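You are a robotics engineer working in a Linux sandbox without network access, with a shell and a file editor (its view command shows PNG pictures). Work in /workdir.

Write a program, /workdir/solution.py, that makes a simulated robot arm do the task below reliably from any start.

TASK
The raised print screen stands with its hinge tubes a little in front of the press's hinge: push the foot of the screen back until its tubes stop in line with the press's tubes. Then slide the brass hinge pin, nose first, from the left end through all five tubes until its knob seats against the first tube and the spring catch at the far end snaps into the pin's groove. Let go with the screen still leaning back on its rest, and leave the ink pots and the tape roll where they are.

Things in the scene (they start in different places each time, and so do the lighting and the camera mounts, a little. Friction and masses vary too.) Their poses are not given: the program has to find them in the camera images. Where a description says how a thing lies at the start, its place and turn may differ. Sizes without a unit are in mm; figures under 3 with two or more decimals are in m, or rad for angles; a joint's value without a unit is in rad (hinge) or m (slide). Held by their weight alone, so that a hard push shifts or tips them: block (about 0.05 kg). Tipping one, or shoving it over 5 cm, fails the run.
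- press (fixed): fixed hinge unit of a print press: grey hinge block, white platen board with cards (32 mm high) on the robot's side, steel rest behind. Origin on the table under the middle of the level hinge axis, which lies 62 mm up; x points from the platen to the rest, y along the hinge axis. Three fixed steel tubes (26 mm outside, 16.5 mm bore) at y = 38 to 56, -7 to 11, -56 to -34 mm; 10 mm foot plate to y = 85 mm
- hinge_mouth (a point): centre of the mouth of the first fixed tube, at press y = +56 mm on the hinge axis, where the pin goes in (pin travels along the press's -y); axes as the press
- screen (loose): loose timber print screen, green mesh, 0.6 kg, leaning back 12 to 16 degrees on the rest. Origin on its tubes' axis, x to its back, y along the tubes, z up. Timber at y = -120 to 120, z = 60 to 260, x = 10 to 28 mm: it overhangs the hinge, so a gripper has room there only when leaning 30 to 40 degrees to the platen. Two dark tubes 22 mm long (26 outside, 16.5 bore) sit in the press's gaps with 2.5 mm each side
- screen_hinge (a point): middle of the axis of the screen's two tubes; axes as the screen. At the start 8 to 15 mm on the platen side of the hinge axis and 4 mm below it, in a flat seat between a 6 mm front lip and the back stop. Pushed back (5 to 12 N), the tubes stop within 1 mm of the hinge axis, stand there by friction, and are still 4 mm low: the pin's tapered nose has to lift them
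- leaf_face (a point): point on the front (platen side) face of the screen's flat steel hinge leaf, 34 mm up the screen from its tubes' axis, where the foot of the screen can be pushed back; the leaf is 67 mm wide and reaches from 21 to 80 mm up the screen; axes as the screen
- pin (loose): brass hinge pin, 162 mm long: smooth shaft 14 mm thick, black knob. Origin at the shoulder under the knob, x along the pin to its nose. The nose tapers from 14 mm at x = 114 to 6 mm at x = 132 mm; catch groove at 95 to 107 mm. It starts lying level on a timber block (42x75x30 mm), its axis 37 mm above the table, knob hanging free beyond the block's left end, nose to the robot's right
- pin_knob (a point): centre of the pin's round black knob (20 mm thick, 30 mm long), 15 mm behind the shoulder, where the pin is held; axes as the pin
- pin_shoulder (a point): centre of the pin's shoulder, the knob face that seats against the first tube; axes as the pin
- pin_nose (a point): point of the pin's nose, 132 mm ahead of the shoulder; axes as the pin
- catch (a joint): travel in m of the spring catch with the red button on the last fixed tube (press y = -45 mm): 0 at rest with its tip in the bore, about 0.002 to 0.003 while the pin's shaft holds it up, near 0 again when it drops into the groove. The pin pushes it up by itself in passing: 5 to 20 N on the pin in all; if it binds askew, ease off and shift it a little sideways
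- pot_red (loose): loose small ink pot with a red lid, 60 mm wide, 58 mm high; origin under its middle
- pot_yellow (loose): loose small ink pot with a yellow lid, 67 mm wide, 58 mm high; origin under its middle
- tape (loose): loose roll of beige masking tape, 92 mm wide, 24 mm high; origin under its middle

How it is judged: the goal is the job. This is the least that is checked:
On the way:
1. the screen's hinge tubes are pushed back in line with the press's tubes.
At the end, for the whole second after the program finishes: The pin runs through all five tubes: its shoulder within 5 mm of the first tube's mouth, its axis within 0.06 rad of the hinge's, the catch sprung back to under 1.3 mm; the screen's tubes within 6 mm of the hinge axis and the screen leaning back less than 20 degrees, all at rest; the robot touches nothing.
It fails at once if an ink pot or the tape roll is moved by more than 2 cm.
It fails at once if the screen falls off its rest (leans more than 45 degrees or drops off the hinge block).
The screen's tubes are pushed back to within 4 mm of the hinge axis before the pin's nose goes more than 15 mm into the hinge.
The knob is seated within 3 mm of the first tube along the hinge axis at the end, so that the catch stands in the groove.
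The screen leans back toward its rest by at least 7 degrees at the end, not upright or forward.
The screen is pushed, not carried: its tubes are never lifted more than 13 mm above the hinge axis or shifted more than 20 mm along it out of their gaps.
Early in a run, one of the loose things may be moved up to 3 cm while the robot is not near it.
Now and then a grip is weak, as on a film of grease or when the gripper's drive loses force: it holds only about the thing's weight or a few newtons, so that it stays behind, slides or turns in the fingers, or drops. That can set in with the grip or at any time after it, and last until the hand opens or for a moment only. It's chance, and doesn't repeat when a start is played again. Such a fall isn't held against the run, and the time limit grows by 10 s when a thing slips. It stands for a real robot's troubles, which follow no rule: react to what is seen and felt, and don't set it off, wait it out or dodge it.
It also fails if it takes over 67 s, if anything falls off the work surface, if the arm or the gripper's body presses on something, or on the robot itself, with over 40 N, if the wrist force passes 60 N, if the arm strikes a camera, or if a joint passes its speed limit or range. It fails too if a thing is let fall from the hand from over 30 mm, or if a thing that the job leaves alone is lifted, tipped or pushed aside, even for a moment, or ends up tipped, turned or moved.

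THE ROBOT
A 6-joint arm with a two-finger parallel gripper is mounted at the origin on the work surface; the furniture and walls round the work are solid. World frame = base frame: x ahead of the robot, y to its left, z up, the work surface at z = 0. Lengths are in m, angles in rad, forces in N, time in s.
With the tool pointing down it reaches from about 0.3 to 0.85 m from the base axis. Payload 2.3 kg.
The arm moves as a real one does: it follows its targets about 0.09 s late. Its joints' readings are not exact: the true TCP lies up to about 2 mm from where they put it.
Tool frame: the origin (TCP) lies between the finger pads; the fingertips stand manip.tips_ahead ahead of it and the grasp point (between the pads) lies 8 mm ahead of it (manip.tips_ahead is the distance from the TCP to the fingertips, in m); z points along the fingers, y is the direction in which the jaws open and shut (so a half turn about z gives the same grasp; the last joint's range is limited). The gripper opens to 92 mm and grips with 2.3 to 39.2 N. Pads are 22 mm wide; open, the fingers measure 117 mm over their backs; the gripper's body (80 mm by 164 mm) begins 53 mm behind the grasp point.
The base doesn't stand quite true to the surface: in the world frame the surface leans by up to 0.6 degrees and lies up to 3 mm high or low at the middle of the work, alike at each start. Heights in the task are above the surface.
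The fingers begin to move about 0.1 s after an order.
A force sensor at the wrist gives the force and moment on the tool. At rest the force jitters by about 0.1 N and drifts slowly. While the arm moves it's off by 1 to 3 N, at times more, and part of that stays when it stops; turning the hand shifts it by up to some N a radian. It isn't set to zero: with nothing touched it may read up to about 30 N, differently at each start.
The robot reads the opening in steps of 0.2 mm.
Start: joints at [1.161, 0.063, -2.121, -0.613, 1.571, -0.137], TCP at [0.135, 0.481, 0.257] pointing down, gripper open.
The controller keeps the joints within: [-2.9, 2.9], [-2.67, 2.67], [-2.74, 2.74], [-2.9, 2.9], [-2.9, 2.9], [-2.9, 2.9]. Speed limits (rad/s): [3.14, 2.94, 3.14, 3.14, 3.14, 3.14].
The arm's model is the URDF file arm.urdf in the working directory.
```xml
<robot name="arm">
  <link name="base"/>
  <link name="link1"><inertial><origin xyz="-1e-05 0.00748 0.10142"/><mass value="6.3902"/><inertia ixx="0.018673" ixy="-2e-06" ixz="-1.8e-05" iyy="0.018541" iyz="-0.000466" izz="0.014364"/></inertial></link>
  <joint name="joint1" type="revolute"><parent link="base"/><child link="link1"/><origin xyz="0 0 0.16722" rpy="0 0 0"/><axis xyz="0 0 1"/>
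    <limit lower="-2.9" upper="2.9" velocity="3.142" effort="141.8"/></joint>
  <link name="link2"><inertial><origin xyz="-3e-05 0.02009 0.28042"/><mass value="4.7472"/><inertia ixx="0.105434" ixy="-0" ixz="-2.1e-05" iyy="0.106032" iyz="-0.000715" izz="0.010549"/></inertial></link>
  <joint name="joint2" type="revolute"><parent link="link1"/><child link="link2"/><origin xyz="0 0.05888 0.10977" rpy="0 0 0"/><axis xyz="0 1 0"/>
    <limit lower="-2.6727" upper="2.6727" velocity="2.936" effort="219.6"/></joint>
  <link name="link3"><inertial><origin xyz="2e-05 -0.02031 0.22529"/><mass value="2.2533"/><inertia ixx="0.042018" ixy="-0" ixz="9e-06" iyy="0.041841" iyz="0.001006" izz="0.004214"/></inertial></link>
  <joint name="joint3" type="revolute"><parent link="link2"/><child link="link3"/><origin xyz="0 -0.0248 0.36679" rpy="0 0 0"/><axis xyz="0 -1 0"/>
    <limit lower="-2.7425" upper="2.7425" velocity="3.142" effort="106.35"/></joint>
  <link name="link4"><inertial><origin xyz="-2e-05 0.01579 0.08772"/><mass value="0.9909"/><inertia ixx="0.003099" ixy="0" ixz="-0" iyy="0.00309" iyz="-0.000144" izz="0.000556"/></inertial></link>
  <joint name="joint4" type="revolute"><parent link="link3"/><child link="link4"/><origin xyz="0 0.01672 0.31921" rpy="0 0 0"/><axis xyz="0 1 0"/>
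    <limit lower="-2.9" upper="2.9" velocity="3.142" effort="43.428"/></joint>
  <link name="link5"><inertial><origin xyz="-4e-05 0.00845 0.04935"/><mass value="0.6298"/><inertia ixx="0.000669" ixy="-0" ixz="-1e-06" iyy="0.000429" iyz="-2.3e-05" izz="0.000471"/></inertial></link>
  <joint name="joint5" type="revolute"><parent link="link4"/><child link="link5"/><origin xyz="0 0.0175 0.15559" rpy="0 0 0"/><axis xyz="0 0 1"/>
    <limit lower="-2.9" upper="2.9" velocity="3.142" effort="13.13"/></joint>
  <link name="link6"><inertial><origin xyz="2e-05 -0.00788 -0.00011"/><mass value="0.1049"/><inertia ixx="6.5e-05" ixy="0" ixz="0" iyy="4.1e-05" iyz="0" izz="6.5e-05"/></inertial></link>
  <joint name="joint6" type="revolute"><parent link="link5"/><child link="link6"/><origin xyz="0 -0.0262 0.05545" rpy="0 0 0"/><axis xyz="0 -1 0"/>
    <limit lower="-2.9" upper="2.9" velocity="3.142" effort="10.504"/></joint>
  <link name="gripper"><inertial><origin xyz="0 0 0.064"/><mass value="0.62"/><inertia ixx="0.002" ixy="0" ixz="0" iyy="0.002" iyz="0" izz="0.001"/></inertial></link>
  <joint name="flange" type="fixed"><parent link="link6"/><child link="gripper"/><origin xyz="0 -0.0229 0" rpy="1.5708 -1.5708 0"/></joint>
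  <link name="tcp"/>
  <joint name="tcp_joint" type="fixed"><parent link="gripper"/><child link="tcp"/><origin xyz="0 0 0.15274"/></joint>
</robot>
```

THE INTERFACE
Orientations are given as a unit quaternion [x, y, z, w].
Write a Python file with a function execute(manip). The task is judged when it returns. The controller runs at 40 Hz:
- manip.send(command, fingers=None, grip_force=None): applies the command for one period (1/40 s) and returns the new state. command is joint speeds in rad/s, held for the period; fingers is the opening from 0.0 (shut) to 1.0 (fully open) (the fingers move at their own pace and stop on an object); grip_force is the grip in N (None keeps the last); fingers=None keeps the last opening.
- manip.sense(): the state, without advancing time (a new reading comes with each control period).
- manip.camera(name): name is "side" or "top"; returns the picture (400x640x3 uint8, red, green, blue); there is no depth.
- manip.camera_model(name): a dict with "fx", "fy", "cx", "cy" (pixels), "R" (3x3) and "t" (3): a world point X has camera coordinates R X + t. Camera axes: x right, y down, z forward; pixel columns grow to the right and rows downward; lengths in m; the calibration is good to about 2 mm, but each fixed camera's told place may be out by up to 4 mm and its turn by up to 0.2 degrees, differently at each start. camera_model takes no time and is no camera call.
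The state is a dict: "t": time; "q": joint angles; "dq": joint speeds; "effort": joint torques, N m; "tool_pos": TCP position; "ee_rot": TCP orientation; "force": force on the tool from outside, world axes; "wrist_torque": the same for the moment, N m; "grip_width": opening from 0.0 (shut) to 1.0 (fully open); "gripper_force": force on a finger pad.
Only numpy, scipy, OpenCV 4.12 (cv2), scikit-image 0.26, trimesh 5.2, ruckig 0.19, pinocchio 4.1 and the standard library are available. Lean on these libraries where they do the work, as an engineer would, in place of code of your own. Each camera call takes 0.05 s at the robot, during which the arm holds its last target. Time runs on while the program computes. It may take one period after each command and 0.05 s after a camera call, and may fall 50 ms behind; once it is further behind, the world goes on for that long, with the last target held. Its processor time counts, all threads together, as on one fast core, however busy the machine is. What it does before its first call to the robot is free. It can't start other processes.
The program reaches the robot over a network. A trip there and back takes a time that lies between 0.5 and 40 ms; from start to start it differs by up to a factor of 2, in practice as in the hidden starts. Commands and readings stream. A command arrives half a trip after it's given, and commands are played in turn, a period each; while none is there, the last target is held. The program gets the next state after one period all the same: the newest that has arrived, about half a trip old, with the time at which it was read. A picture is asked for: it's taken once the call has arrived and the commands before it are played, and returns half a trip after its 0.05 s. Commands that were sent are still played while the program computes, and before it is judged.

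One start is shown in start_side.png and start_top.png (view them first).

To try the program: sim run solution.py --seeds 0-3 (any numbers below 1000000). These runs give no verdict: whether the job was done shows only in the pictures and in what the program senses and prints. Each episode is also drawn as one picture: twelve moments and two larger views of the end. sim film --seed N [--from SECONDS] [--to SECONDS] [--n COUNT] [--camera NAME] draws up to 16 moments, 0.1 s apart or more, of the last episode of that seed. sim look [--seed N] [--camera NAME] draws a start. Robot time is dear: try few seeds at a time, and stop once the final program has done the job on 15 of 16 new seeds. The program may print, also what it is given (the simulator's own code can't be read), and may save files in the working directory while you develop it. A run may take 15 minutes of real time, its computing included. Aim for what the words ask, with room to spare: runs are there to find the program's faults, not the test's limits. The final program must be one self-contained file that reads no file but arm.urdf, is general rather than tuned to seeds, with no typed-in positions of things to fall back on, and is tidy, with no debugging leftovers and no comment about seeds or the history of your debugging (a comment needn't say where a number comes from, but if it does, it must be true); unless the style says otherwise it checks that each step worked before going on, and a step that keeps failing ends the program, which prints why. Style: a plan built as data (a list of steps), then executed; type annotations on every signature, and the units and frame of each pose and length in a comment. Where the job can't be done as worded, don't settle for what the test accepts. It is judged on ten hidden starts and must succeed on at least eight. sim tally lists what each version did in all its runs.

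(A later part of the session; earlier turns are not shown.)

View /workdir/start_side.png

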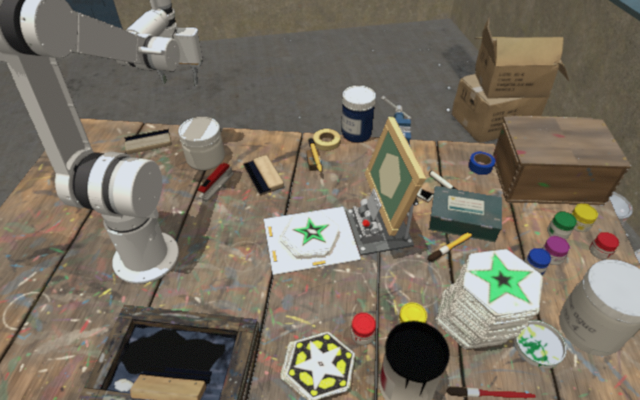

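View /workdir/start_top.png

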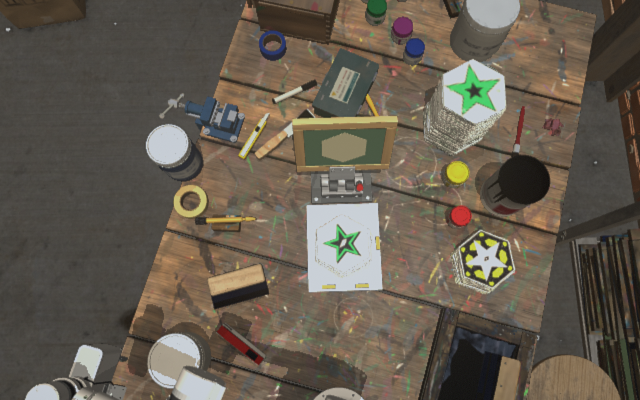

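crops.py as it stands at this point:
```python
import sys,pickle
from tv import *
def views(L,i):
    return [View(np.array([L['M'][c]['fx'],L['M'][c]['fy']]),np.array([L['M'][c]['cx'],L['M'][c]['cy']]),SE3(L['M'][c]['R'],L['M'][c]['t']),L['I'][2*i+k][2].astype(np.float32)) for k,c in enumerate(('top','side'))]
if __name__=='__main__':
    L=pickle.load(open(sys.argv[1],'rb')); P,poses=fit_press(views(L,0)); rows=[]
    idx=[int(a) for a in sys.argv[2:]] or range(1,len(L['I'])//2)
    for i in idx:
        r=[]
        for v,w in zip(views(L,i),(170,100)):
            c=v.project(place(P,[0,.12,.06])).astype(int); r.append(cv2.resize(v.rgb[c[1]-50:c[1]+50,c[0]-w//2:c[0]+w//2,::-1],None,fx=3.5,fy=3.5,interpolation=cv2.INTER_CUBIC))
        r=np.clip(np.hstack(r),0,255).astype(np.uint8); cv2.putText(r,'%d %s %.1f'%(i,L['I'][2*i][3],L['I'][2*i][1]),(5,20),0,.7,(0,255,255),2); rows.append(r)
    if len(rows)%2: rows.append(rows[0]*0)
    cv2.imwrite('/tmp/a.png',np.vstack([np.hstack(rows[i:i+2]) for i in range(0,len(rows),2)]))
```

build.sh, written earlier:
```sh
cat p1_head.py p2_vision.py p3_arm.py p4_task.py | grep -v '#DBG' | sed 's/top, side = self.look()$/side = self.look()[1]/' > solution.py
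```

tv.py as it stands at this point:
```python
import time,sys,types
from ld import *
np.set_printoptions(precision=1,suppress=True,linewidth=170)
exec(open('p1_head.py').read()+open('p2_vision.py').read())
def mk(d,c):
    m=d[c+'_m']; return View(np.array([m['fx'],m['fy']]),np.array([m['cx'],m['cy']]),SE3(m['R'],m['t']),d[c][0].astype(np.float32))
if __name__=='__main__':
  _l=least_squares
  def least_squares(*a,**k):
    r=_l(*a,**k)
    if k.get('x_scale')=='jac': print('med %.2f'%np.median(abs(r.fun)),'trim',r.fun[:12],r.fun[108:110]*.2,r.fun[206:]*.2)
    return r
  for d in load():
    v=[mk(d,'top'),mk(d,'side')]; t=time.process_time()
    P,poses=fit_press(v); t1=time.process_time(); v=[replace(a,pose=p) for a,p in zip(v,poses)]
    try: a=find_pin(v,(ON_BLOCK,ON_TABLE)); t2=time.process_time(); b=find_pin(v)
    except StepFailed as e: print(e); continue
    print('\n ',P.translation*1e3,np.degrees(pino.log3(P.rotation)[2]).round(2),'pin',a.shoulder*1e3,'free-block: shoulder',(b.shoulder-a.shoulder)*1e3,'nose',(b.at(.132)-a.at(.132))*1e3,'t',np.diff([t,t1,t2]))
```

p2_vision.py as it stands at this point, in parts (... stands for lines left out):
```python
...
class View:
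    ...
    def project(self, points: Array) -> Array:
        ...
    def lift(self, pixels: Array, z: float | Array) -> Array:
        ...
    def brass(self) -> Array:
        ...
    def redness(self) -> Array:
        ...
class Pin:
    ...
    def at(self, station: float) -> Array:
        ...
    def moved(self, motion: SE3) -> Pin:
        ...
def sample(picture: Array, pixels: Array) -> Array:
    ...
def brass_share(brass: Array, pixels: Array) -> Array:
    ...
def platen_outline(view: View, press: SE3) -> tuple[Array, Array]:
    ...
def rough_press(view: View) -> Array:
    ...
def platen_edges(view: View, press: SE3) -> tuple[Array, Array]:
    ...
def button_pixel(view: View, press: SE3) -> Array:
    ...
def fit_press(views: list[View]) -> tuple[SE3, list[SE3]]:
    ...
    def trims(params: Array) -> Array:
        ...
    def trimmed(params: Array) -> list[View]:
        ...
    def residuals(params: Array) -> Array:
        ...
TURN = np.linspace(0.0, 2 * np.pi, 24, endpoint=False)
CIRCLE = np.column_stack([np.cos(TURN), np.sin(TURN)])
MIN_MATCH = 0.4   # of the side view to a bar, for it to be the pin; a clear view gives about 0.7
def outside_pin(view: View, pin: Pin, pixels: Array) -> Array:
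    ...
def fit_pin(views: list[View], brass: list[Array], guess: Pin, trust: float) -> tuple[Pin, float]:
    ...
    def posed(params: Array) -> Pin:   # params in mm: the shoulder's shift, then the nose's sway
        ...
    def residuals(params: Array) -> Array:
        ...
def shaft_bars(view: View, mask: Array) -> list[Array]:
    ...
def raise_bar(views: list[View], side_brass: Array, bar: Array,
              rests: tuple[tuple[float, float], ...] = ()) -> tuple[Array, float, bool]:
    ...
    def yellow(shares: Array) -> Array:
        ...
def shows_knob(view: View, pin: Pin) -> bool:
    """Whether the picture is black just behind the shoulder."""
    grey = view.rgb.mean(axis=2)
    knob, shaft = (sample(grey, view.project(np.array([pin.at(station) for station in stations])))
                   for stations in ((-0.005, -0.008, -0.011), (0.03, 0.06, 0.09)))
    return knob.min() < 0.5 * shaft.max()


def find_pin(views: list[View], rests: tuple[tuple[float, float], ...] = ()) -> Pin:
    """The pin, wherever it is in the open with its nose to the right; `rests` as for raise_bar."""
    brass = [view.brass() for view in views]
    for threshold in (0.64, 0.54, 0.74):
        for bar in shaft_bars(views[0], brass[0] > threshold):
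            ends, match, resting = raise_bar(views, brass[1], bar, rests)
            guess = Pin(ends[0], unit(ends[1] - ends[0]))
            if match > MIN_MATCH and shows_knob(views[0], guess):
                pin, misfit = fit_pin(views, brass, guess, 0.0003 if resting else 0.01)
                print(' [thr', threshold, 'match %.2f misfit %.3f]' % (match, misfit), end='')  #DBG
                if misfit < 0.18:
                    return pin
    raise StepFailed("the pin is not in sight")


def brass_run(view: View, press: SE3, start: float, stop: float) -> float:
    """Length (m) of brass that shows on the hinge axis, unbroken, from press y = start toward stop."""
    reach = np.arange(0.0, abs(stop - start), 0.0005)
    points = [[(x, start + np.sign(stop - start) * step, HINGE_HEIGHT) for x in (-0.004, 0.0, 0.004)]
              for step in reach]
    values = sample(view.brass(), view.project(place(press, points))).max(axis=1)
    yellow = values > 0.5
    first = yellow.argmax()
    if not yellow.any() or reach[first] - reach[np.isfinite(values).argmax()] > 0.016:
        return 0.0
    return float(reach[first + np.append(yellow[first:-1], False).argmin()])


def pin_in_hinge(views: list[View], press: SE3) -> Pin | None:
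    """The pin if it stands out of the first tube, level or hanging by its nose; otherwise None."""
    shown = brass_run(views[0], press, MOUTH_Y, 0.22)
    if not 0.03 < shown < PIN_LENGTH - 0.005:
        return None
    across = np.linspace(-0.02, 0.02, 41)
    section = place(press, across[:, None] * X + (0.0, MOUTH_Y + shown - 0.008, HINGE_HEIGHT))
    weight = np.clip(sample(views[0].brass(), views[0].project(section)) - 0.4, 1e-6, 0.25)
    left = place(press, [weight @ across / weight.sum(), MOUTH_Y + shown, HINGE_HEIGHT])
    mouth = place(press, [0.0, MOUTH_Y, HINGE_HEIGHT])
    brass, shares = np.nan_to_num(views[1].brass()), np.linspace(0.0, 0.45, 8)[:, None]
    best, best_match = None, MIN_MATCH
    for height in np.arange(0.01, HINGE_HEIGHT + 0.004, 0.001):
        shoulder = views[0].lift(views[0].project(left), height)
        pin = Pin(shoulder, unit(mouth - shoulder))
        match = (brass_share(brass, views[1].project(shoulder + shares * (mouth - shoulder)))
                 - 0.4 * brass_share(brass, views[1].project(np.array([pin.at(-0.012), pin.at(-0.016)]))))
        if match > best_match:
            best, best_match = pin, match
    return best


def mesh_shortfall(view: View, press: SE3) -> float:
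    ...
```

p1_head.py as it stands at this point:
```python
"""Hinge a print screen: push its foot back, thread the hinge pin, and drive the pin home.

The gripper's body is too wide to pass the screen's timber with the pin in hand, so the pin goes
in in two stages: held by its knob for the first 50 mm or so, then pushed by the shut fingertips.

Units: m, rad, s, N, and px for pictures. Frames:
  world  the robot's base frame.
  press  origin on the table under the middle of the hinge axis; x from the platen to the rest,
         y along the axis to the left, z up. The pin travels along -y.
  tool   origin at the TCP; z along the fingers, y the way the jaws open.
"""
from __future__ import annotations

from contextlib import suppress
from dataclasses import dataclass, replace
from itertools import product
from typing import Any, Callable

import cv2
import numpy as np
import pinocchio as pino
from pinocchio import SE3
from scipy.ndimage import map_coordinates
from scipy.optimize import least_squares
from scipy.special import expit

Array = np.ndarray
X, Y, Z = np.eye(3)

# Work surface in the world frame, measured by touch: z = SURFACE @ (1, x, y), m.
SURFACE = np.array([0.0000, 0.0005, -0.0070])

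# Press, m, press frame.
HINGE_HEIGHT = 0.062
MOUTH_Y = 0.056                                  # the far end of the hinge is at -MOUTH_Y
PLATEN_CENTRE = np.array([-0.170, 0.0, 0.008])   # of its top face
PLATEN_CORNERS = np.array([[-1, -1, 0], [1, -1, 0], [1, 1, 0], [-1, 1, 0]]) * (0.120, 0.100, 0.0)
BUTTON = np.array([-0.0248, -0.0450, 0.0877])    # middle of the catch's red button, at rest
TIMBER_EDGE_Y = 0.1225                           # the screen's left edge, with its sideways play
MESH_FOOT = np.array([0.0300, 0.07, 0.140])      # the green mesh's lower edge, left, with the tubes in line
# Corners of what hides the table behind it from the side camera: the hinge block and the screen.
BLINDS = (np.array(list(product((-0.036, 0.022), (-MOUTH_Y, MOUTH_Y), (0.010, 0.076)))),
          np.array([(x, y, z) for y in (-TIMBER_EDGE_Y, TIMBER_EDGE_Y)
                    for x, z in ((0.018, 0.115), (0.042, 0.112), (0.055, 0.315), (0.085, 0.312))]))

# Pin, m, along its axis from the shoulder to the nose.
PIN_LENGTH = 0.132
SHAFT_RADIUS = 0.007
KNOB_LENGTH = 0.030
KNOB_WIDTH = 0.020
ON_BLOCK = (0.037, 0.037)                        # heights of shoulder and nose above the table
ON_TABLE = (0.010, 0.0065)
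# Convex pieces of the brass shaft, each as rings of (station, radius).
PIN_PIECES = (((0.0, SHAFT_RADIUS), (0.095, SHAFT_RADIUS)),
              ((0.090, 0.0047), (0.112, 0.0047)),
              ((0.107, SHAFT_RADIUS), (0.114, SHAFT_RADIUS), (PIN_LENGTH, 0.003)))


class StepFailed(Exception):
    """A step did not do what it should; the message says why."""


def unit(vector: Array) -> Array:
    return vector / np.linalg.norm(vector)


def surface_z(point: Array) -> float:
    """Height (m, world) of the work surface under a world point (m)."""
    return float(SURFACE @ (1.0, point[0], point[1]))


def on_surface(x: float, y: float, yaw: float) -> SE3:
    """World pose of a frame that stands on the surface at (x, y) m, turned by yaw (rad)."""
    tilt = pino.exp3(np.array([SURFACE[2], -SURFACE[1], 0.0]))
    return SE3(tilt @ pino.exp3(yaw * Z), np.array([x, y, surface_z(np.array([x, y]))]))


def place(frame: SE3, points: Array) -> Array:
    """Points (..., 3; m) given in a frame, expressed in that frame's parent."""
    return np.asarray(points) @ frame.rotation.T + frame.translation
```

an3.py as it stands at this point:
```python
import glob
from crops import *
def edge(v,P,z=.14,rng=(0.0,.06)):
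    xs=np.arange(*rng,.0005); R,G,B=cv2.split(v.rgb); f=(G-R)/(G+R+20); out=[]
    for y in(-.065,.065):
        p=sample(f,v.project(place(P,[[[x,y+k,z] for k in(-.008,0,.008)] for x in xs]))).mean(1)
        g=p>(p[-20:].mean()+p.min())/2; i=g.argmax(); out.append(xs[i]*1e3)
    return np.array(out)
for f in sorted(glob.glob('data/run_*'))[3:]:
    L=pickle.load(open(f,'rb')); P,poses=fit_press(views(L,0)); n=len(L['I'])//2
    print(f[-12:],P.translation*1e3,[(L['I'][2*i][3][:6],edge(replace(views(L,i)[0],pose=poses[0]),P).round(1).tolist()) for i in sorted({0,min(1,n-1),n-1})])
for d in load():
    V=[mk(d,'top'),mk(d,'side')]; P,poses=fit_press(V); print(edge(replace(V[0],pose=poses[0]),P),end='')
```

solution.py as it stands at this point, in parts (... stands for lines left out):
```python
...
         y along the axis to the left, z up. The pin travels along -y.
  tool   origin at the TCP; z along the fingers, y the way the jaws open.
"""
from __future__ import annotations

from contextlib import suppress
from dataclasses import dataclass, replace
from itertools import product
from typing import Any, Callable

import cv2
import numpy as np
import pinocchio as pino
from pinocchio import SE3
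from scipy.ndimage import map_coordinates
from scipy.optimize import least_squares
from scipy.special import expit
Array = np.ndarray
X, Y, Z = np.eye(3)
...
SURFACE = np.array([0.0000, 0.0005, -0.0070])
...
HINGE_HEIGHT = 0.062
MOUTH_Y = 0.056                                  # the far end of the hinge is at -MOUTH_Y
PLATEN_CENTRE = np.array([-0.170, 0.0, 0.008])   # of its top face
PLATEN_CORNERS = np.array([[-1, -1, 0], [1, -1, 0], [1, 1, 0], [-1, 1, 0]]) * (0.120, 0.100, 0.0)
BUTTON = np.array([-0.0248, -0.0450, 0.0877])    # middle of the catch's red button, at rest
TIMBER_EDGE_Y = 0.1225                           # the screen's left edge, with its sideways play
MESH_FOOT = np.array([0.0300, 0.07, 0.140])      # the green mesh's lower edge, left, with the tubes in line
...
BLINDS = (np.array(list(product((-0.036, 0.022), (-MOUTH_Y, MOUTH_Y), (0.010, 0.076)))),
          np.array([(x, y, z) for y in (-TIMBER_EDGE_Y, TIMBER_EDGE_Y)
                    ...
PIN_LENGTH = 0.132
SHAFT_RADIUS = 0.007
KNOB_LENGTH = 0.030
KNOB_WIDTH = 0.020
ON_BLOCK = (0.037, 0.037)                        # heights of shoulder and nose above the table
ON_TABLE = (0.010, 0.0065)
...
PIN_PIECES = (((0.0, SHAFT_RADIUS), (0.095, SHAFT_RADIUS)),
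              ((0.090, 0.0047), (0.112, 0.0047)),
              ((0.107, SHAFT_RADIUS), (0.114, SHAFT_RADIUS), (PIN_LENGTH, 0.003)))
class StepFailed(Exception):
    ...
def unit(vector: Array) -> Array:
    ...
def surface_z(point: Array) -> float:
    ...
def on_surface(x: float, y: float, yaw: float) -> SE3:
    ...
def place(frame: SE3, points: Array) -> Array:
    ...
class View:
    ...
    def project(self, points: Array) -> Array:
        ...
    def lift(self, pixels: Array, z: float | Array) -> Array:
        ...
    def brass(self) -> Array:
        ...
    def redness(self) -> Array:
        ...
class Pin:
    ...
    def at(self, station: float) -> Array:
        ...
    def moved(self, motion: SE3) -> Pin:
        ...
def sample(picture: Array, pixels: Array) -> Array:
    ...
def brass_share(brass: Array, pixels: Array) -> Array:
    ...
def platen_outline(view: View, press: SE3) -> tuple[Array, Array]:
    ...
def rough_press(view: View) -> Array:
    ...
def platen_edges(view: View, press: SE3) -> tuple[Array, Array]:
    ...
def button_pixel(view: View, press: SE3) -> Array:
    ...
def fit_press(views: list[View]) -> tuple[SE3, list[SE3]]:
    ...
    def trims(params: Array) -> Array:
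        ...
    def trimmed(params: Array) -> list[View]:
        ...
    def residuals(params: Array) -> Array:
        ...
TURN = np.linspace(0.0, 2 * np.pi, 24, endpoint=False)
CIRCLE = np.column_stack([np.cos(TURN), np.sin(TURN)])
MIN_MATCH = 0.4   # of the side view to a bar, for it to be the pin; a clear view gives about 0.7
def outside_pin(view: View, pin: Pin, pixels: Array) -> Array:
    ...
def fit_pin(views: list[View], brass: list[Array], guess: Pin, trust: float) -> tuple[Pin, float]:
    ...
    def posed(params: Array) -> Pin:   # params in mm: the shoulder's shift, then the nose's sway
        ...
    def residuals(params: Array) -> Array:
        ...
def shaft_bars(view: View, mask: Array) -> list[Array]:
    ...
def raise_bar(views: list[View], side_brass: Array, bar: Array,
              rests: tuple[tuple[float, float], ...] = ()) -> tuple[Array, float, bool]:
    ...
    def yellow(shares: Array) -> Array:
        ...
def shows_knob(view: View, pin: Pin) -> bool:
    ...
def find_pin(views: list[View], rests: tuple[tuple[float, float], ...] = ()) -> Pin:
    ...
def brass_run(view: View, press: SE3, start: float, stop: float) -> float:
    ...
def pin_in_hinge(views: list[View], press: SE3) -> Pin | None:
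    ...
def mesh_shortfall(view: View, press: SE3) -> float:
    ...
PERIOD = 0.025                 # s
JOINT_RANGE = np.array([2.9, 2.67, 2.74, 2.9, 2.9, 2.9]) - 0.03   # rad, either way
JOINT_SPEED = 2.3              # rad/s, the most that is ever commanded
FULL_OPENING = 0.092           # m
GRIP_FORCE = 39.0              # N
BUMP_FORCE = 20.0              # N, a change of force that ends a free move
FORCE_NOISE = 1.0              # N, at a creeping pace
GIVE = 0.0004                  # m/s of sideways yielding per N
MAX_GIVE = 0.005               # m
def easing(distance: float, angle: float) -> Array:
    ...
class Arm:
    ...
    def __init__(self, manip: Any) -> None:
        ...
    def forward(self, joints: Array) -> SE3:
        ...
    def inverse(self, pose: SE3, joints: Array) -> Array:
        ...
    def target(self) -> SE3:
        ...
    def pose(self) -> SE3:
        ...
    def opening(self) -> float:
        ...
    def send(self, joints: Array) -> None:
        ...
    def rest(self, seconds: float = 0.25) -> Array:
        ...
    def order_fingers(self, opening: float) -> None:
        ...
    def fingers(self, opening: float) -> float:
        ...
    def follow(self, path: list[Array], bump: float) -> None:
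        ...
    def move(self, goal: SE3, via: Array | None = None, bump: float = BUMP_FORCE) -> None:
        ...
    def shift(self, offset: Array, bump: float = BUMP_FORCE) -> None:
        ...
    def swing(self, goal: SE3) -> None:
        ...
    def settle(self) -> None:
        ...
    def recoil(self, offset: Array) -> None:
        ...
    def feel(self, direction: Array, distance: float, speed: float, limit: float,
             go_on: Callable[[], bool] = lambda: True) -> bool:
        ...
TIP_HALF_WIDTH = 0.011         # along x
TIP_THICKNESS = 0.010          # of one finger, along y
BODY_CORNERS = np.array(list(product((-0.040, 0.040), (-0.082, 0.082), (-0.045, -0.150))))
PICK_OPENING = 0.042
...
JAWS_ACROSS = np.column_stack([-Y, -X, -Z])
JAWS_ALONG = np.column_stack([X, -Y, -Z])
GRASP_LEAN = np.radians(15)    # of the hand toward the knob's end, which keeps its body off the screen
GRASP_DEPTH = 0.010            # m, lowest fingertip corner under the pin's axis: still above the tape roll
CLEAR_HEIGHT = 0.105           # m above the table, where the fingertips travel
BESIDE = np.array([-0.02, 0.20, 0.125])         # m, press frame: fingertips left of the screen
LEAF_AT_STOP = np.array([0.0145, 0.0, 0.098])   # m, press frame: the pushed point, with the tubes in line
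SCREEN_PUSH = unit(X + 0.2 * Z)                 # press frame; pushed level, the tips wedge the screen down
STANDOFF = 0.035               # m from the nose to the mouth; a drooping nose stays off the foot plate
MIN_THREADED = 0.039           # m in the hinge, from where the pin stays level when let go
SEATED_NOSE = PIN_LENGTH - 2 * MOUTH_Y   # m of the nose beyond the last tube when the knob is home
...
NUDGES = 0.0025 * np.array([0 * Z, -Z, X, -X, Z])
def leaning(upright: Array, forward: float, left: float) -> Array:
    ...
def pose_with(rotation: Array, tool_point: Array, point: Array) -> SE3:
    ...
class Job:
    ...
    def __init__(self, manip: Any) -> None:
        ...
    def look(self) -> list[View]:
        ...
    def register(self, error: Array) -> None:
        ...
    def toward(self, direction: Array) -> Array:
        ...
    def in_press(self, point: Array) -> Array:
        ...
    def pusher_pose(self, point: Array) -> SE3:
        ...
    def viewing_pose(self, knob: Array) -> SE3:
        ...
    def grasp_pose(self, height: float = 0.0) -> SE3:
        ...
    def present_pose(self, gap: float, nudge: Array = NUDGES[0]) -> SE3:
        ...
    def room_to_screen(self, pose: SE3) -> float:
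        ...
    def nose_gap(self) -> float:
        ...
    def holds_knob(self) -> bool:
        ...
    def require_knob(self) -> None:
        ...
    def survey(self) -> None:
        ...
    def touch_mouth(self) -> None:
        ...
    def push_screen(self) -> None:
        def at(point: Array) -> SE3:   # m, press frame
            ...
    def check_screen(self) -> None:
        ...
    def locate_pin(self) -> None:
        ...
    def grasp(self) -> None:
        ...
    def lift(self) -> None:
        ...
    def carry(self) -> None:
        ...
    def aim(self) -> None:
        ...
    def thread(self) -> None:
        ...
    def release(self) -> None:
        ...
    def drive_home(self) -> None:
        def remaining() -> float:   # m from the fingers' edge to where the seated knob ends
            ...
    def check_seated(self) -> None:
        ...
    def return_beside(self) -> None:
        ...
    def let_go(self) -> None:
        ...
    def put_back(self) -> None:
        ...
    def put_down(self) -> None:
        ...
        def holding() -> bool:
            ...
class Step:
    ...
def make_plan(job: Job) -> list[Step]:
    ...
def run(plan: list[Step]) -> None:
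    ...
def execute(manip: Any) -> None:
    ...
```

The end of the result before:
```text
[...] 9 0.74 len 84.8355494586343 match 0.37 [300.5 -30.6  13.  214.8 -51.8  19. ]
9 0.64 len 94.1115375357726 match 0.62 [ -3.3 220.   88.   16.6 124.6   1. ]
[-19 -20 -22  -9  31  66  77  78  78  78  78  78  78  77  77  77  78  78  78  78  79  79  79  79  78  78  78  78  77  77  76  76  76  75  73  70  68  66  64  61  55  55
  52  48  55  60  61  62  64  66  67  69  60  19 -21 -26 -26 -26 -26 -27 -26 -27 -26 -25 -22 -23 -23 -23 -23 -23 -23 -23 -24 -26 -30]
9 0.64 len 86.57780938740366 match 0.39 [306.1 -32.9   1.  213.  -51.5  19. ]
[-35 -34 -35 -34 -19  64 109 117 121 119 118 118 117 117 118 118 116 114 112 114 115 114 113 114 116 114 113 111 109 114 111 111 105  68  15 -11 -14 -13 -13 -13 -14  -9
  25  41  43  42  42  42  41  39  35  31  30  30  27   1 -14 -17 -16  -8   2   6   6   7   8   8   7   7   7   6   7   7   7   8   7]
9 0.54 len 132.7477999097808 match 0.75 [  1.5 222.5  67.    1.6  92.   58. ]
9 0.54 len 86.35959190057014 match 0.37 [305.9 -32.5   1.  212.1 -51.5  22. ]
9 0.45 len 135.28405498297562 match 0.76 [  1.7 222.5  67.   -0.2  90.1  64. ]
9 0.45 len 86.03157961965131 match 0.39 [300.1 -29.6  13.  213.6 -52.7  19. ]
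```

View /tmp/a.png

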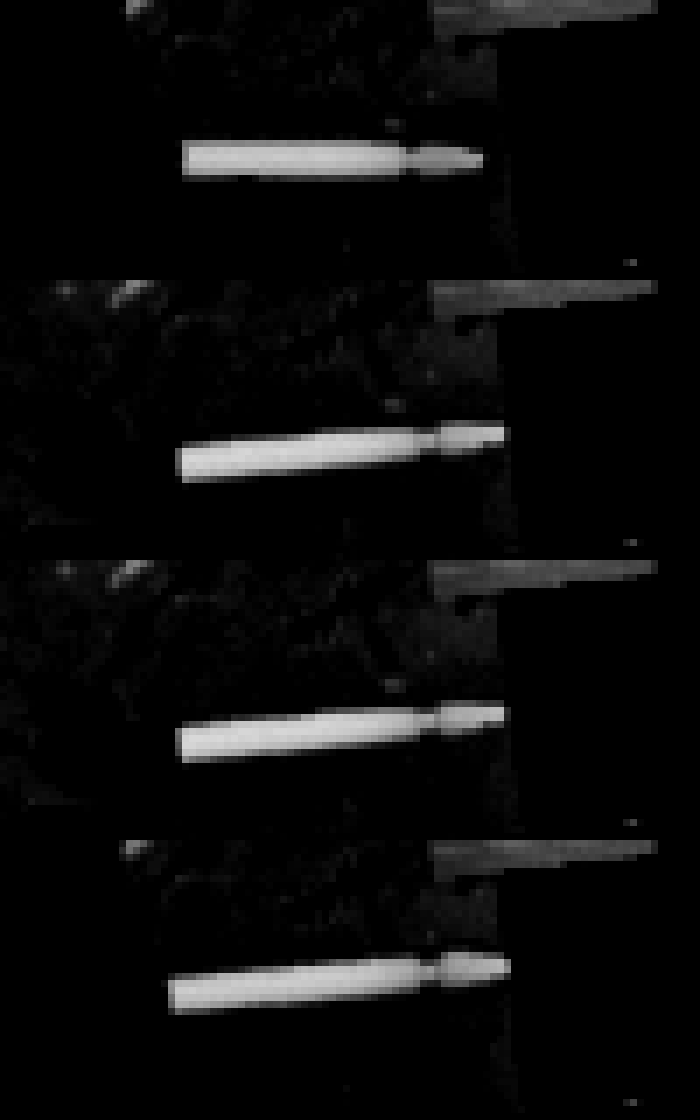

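```bash
cd /workdir && cp p2_vision.py p2_old.py && python3 - <<'E'
s=open('p2_vision.py').read()
a=s.index('def find_pin('); b=s.index('def brass_run(')
print(s[a:b])
s=s[:a]+'''def find_pin(views: list[View], rests: tuple[tuple[float, float], ...] = ()) -> Pin:
    """The pin, wherever it is in the open with its nose to the right; `rests` as for raise_bar."""
    brass = [view.brass() for view in views]
    # A high threshold may cut off a shaded nose at the groove, a low one may join the pin to timber.
    bars = [bar for threshold in (0.38, 0.46, 0.55, 0.65, 0.75) for bar in shaft_bars(views[0], brass[0] > threshold)]
    raised = [raise_bar(views, brass[1], bar, rests) for bar in bars]
    for ends, match, resting in sorted(raised, key=lambda candidate: -candidate[1]):
        guess = Pin(ends[0], unit(ends[1] - ends[0]))
        if match > MIN_MATCH and shows_knob(views[0], guess):
            pin, misfit = fit_pin(views, brass, guess, 0.0003 if resting else 0.01)
            strayed = np.linalg.norm([pin.shoulder, pin.at(PIN_LENGTH)] - ends, axis=1).max()
            print(' [match %.2f misfit %.3f stray %.1f]' % (match, misfit, 1e3 * strayed), end='')  #DBG
            if misfit < 0.18 and strayed < 0.025:
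                return pin
    raise StepFailed("the pin is not in sight")


'''+s[b:]
s=s.replace("yellow = values > 0.5","yellow = values > 0.42")
open('p2_vision.py','w').write(s)
E
cat > an7.py <<'E'
import glob,io,contextlib,time
from crops import *
old={}; exec(open('p1_head.py').read().replace('from __future__ import annotations','')+open('p2_old.py').read().replace('-> Pin:',':'),old) if 0 else None
src=open('p2_old.py').read(); a=src.index('def find_pin('); b=src.index('def pin_in_hinge(')
import tv
exec(src[a:b].replace('find_pin','find_old').replace('brass_run','run_old'),tv.__dict__)
for f in sorted(glob.glob('data/run_*'))[3:]:
    L=pickle.load(open(f,'rb'))
    try: P,poses=fit_press(views(L,0))
    except Exception as e: print(f,e); continue
    print(f)
    for i in range(len(L['I'])//2):
        if L['I'][2*i][0]!='top': continue
        V=[replace(v,pose=p) for v,p in zip(views(L,i),poses)]; V[1]=replace(V[1],blinds=tuple(place(P,c) for c in BLINDS)); tag=L['I'][2*i][3]
        r=np.array([[g(V[0],P,MOUTH_Y,.22),g(V[1],P,MOUTH_Y,.22),g(V[0],P,-MOUTH_Y,-.1)] for g in(tv.run_old,brass_run)])*1e3
        if abs(r[0]-r[1]).max()>1.1: print('   ',i,tag,'runs',r[0],r[1])
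        if tag[:4] in('surv','loca','aim','hove'):
            rests=() if tag=='aim' else (ON_BLOCK,ON_TABLE); out=[]
            for g in(tv.find_old,find_pin):
                t=time.process_time(); s=io.StringIO()
                with contextlib.redirect_stdout(s):
                    try: p=g(V,rests); out.append(place(P.inverse(),[p.shoulder,p.at(.132)]).ravel()*1e3)
                    except StepFailed as e: out.append(np.zeros(6))
            print('   ',i,tag,s.getvalue(),'t %.2f'%(time.process_time()-t),out[1],'d',abs(out[1]-out[0]).max().round(1))
E
python3 an7.py
```

```text
def find_pin(views: list[View], rests: tuple[tuple[float, float], ...] = ()) -> Pin:
    """The pin, wherever it is in the open with its nose to the right; `rests` as for raise_bar."""
    brass = [view.brass() for view in views]
    for threshold in (0.64, 0.54, 0.74):
        for bar in shaft_bars(views[0], brass[0] > threshold):
            ends, match, resting = raise_bar(views, brass[1], bar, rests)
            guess = Pin(ends[0], unit(ends[1] - ends[0]))
            if match > MIN_MATCH and shows_knob(views[0], guess):
                pin, misfit = fit_pin(views, brass, guess, 0.0003 if resting else 0.01)
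                print(' [thr', threshold, 'match %.2f misfit %.3f]' % (match, misfit), end='')  #DBG
                if misfit < 0.18:
                    return pin
    raise StepFailed("the pin is not in sight")



data/run_1799217703.743.pk
    0 survey  [match 0.70 misfit 0.116 stray 1.5] t 0.25 [-100.2  387.6   37.   -60.9  261.6   37. ] d 0.0
    3 aim runs [0. 0. 0.] [  0.  163.5   0. ]
    3 aim  [match 0.73 misfit 0.112 stray 3.7] t 0.29 [  1.8 221.3  64.4   1.9  89.4  60.5] d 0.0
    4 aim runs [137.  145.5   0. ] [137.5 147.    0. ]
    4 aim  [match 0.81 misfit 0.476 stray 21.5] [match 0.74 misfit 0.113 stray 2.5] t 0.49 [  0.5 193.   64.5   1.2  61.1  58.5] d 0.1
data/run_1799217757.071.pk
    0 survey  [match 0.89 misfit 0.444 stray 21.4] [match 0.71 misfit 0.105 stray 1.1] t 0.34 [-89.1 402.6  37.2 -87.4 270.6  37. ] d 0.0
    3 aim  [match 0.68 misfit 0.114 stray 5.1] t 0.28 [  1.6 221.3  62.1  -1.3  89.3  61. ] d 0.0
    4 aim  [match 0.73 misfit 0.113 stray 4.0] t 0.30 [ -1.5 188.8  66.4   5.6  59.3  42.2] d 0.0
data/run_1799218248.053.pk
    0 survey  [match 0.70 misfit 0.116 stray 1.5] t 0.28 [-100.2  387.6   37.   -60.9  261.6   37. ] d 0.0
    2 hover  [match 0.70 misfit 0.118 stray 1.4] t 0.32 [-100.2  387.6   37.   -60.9  261.6   37. ] d 0.0
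    4 aim runs [0. 0. 0.] [  0.  163.5   0. ]
    4 aim  [match 0.72 misfit 0.109 stray 3.8] t 0.36 [  1.9 221.4  64.3   1.8  89.5  60.3] d 0.0
data/run_1799218567.421.pk
    0 survey  [match 0.84 misfit 0.445 stray 21.4] [match 0.82 misfit 0.447 stray 21.3] [match 0.73 misfit 0.106 stray 1.7] t 0.64 [-108.5  344.9   37.1 -110.8  213.    36.9] d 0.0
    2 hover  [match 0.87 misfit 0.446 stray 21.2] [match 0.82 misfit 0.448 stray 21.5] [match 0.74 misfit 0.119 stray 2.0] t 0.50 [-108.2  344.8   37.1 -110.9  212.8   36.9] d 0.0
    4 aim  [match 0.73 misfit 0.110 stray 2.1] t 0.18 [  2.1 222.2  62.9  -1.6  90.2  61.9] d 0.1
data/run_1799220259.977.pk
    0 survey  [match 0.72 misfit 0.111 stray 1.9] t 0.18 [-138.2  374.8   37.2 -146.5  243.1   37. ] d 0.0
    1 locate the pin  [match 0.73 misfit 0.108 stray 2.1] t 0.18 [-138.   374.6   37.1 -146.6  242.9   37. ] d 0.0
    3 aim  [match 0.75 misfit 0.114 stray 2.5] t 0.26 [  2.3 220.9  64.6   0.   89.   61.2] d 0.0
    5 locate the pin  [match 0.76 misfit 0.127 stray 1.1] t 0.17 [  1.9 224.   10.3   2.3  92.    6.5] d 0.0
    7 locate the pin  [match 0.76 misfit 0.124 stray 1.0] t 0.17 [  4.9 223.6  10.2   1.1  91.8   6.6] d 0.0
    9 locate the pin  [match 0.75 misfit 0.121 stray 1.2] t 0.18 [  8.1 223.6  10.3   0.3  91.9   6.6] d 0.0
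    10 lift runs [  0. 150.   0.] [  0.  163.5   0. ]
data/run_1799220319.703.pk
    0 survey  [match 0.69 misfit 0.124 stray 1.5] t 0.25 [-111.4  423.5   37.1 -114.8  291.6   36.9] d 0.0
data/run_1799220451.592.pk
    0 survey  [match 0.71 misfit 0.130 stray 1.8] t 0.19 [-107.9  355.6   37.2  -97.5  224.    37. ] d 0.0
    1 locate the pin  [match 0.75 misfit 0.130 stray 1.9] t 0.18 [-108.   355.5   37.3  -97.5  223.9   37. ] d 0.0
    3 aim  [match 0.75 misfit 0.111 stray 4.2] t 0.21 [ -3.  223.   58.7   1.   91.   57.7] d 0.0
data/run_1799221022.803.pk
    0 survey  [match 0.74 misfit 0.130 stray 0.7] t 0.18 [ 15.8 393.1  37.1 -19.3 265.8  37.1] d 0.0
    1 survey  [match 0.75 misfit 0.131 stray 0.6] t 0.20 [ 15.8 393.1  37.1 -19.3 265.8  37.1] d 0.0
    3 locate the pin  [match 0.77 misfit 0.125 stray 1.2] t 0.19 [ 16.4 392.4  37.  -19.7 265.4  37. ] d 0.0
    5 aim  [match 0.72 misfit 0.127 stray 4.3] t 0.22 [  2.5 221.3  62.8  -1.6  89.4  64. ] d 0.0
data/run_1799221031.186.pk
    0 survey  [match 0.69 misfit 0.124 stray 1.5] t 0.25 [-111.4  423.5   37.1 -114.8  291.6   36.9] d 0.0
    1 survey  [match 0.69 misfit 0.124 stray 1.4] t 0.26 [-111.4  423.5   37.1 -114.8  291.6   36.9] d 0.0
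    3 locate the pin  [match 0.71 misfit 0.111 stray 2.2] t 0.22 [-111.2  423.3   37.1 -114.7  291.4   36.9] d 0.0
    5 aim  [match 0.74 misfit 0.131 stray 4.2] t 0.21 [  2.3 222.2  62.9  -1.   90.3  62.4] d 0.1
    9 drive home runs [ 0.  21.5  0. ] [ 0.  22.5  4. ]
data/run_1799221031.432.pk
    0 survey  [match 0.71 misfit 0.130 stray 1.8] t 0.18 [-107.9  355.6   37.2  -97.5  224.    37. ] d 0.0
    1 survey  [match 0.73 misfit 0.128 stray 3.4] t 0.28 [-108.9  354.2   43.1  -97.7  222.8   38.6] d 5.9
    3 locate the pin  [match 0.75 misfit 0.130 stray 1.9] t 0.17 [-108.   355.5   37.3  -97.5  223.9   37. ] d 0.0
    5 aim  [match 0.75 misfit 0.109 stray 2.9] t 0.19 [  1.8 223.   64.5  -1.1  91.1  61.4] d 0.1
data/run_1799221060.955.pk
    0 survey  [match 0.81 misfit 0.438 stray 12.9] [match 0.69 misfit 0.112 stray 1.2] t 0.38 [-88.5 296.5  37.1 -77.3 165.   37. ] d 0.0
    1 survey  [match 0.82 misfit 0.453 stray 9.2] [match 0.81 misfit 0.430 stray 13.4] [match 0.69 misfit 0.111 stray 0.8] t 0.61 [-88.5 296.5  37.1 -77.3 165.   37.1] d 0.0
    3 locate the pin  [match 0.72 misfit 0.108 stray 1.6] t 0.29 [-87.6 296.2  37.1 -77.2 164.6  37.1] d 0.0
    5 aim  [match 0.73 misfit 0.108 stray 16.7] t 0.34 [  2.  222.4  64.4  -1.   90.4  62.3] d 0.0
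    8 locate the pin  [match 0.55 misfit 0.139 stray 11.3] t 0.27 [ 19.4 137.4   2.8  -6.8  56.8 103.9] d 137.4
    10 aim  [match 0.76 misfit 0.108 stray 11.3] t 0.27 [  1.7 222.6  68.8  -0.2  91.1  57.1] d 0.0
    11 aim  [match 0.75 misfit 0.104 stray 11.6] t 0.24 [  0.5 224.   62.7   0.3  92.1  57.4] d 0.0
data/run_1799221399.492.pk
    0 survey  [match 0.90 misfit 0.468 stray 30.2] [match 0.68 misfit 0.122 stray 2.1] t 0.46 [-108.3  396.8   37.1 -119.7  265.3   37. ] d 0.0
    1 survey  [match 0.90 misfit 0.468 stray 31.0] [match 0.68 misfit 0.121 stray 1.7] t 0.43 [-108.3  396.8   37.1 -119.7  265.3   37. ] d 0.0
    3 locate the pin  [match 0.90 misfit 0.459 stray 15.1] [match 0.69 misfit 0.123 stray 1.5] t 0.43 [-108.6  396.8   37.1 -119.5  265.2   37. ] d 0.0
    5 locate the pin  [match 0.69 misfit 0.110 stray 1.2] t 0.22 [  3.7 274.5  10.  -14.3 143.8   6.4] d 0.0
    7 aim runs [0. 0. 0.] [  0.  163.5   0. ]
    7 aim  [match 0.70 misfit 0.120 stray 6.4] t 0.24 [  3.1 222.8  61.1   1.   90.8  60.8] d 0.1
data/run_1799221426.655.pk
    0 survey  [match 0.67 misfit 0.137 stray 2.4] t 0.23 [ -80.2  383.9   37.2 -100.9  253.6   36.9] d 0.0
    1 survey  [match 0.67 misfit 0.137 stray 2.4] t 0.19 [ -80.1  383.9   37.2 -100.9  253.6   36.9] d 0.0
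    3 locate the pin  [match 0.68 misfit 0.137 stray 2.4] t 0.23 [ -80.2  383.9   37.2 -100.9  253.6   36.9] d 0.0
    5 aim  [match 0.66 misfit 0.093 stray 6.7] t 0.28 [  0.1 217.5  61.1   1.6 101.1  -1.1] d 0.0
    6 locate the pin  [match 0.70 misfit 0.112 stray 0.7] t 0.25 [  2.6 223.7  10.2   2.   91.8   6.5] d 0.1
    8 aim  [match 0.66 misfit 0.103 stray 3.7] t 0.33 [  1.6 222.5  63.5  -0.1  90.5  61.2] d 0.0
data/run_1799221441.932.pk
    0 survey  [match 0.77 misfit 0.127 stray 1.3] t 0.23 [-159.3  317.5   37.1 -174.3  186.3   36.9] d 0.0
    1 survey  [match 0.77 misfit 0.127 stray 0.9] t 0.25 [-159.3  317.5   37.1 -174.3  186.4   36.9] d 0.0
    3 locate the pin  [match 0.78 misfit 0.129 stray 1.3] t 0.25 [-159.3  317.5   37.1 -174.3  186.4   36.9] d 0.0
    5 locate the pin  [match 0.78 misfit 0.133 stray 0.8] t 0.19 [-156.4  317.1   37.1 -172.4  186.1   36.9] d 0.0
    7 aim  [match 0.80 misfit 0.103 stray 11.9] t 0.23 [  1.6 220.9  60.8   0.6  91.5  34.5] d 0.1
    8 locate the pin  [match 0.82 misfit 0.099 stray 0.8] t 0.19 [  2.1 222.4  10.3   1.9  90.5   6.5] d 0.0
    10 aim  [match 0.79 misfit 0.103 stray 3.0] t 0.24 [  1.3 222.7  64.   -0.1  90.8  61.1] d 0.1
data/run_1799221467.619.pk
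    0 survey  [match 0.74 misfit 0.107 stray 2.0] t 0.21 [-75.8 405.2  37.2 -60.3 274.2  37.1] d 0.0
    1 survey  [match 0.74 misfit 0.108 stray 2.0] t 0.22 [-75.8 405.3  37.2 -60.4 274.2  37.1] d 0.0
    3 locate the pin  [match 0.75 misfit 0.108 stray 1.6] t 0.20 [-75.8 405.3  37.2 -60.3 274.2  37.1] d 0.0
    5 aim  [match 0.80 misfit 0.111 stray 3.7] t 0.23 [  1.6 220.7  63.3   3.   90.7  40.5] d 0.1
    6 locate the pin  [match 0.79 misfit 0.111 stray 1.3] t 0.19 [  2.8 222.9  10.2   2.5  90.9   6.5] d 0.0
    8 aim  [match 0.77 misfit 0.107 stray 3.7] t 0.25 [  1.8 223.2  63.4   1.   91.2  60.4] d 0.0
    10 locate the pin  [match 0.80 misfit 0.107 stray 1.0] t 0.22 [  1.1 241.8  10.2   0.7 109.9   6.4] d 0.0
    12 aim  [match 0.77 misfit 0.108 stray 1.6] t 0.22 [  2.1 222.2  62.5   1.   90.2  60.4] d 0.0
data/run_1799222072.199.pk
    0 survey  [match 0.76 misfit 0.107 stray 0.9] t 0.20 [ -77.   310.7   37.5 -145.2  197.7   37.2] d 0.0
    1 survey  [match 0.75 misfit 0.107 stray 0.7] t 0.21 [ -77.   310.7   37.5 -145.2  197.7   37.1] d 0.0
    3 locate the pin  [match 0.76 misfit 0.105 stray 0.7] t 0.19 [ -77.   310.7   37.5 -145.2  197.7   37.2] d 0.0
    5 aim  [match 0.78 misfit 0.151 stray 8.1] t 0.22 [  0.4 214.9  63.4   4.  101.   -3.2] d 22.8
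    6 locate the pin  [match 0.80 misfit 0.155 stray 1.9] t 0.20 [  3.3 221.6  10.3   2.5  89.7   6.5] d 60.0
    7 locate the pin  [match 0.79 misfit 0.152 stray 1.1] t 0.21 [  3.3 221.7  10.3   2.5  89.7   6.6] d 0.2
    9 aim runs [0. 0. 0.] [  0.  163.5   0. ]
    9 aim  [match 0.76 misfit 0.142 stray 4.8] t 0.20 [  2.1 222.4  64.8   1.4  90.5  59.4] d 53.6
    10 locate the pin  [match 0.79 misfit 0.144 stray 2.3] t 0.20 [  3.2 222.8  10.3   1.5  90.8   6.5] d 60.1
    11 locate the pin  [match 0.79 misfit 0.142 stray 2.4] t 0.20 [  3.2 222.8  10.3   1.5  90.8   6.5] d 60.0
```

```bash
cd /workdir && python3 - <<'E'
s=open('p2_vision.py').read()
s=s.replace("in sorted(raised, key=lambda candidate: -candidate[1]):","in sorted(raised, key=itemgetter(2, 1), reverse=True):   # resting ones first")
open('p2_vision.py','w').write(s)
s=open('p1_head.py').read()
s=s.replace("from itertools import product\n","from itertools import product\nfrom operator import itemgetter\n")
open('p1_head.py','w').write(s)
E
python3 an7.py | awk '/ d /{if ($NF>0.5) print}'; sh build.sh; awk 'length>120' solution.py; sim run solution.py --seeds 304-307
```

```text
    8 locate the pin  [match 0.55 misfit 0.139 stray 11.3] t 0.30 [ 19.4 137.4   2.8  -6.8  56.8 103.9] d 137.4
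    5 aim  [match 0.78 misfit 0.151 stray 8.1] t 0.22 [  0.4 214.9  63.4   4.  101.   -3.2] d 22.8
    6 locate the pin  [match 0.80 misfit 0.155 stray 1.9] t 0.19 [  3.3 221.6  10.3   2.5  89.7   6.5] d 60.0
    9 aim  [match 0.76 misfit 0.142 stray 4.8] t 0.22 [  2.1 222.4  64.8   1.4  90.5  59.4] d 53.6
    10 locate the pin  [match 0.79 misfit 0.144 stray 2.3] t 0.21 [  3.2 222.8  10.3   1.5  90.8   6.5] d 60.1
    11 locate the pin  [match 0.79 misfit 0.142 stray 2.4] t 0.23 [  3.2 222.8  10.3   1.5  90.8   6.5] d 60.0
seed 304: ran (35.98 s)
  peaks (forces smoothed over 0.04 s; joint_speed as a share of its limit): {'wrist_N': 28.32, 'joint_speed': 0.71}
  printed:
    Done: the pin is home.
seed 305: ran (36.17 s)
  peaks (forces smoothed over 0.04 s; joint_speed as a share of its limit): {'wrist_N': 28.67, 'joint_speed': 0.69}
  printed:
    Done: the pin is home.
seed 306: ran (36.85 s, 0.06 s of it while the program computed)
  peaks (forces smoothed over 0.04 s; joint_speed as a share of its limit): {'wrist_N': 27.76, 'joint_speed': 0.71}
  printed:
    Done: the pin is home.
seed 307: ran (36.16 s)
  peaks (forces smoothed over 0.04 s; joint_speed as a share of its limit): {'wrist_N': 28.18, 'joint_speed': 0.7}
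  printed:
    Done: the pin is home.
seed 304 drawn, picture: /workdir/pics/film_42_304.png
seed 305 drawn, picture: /workdir/pics/film_42_305.png
seed 306 drawn, picture: /workdir/pics/film_42_306.png
seed 307 drawn, picture: /workdir/pics/film_42_307.png
4 run
```

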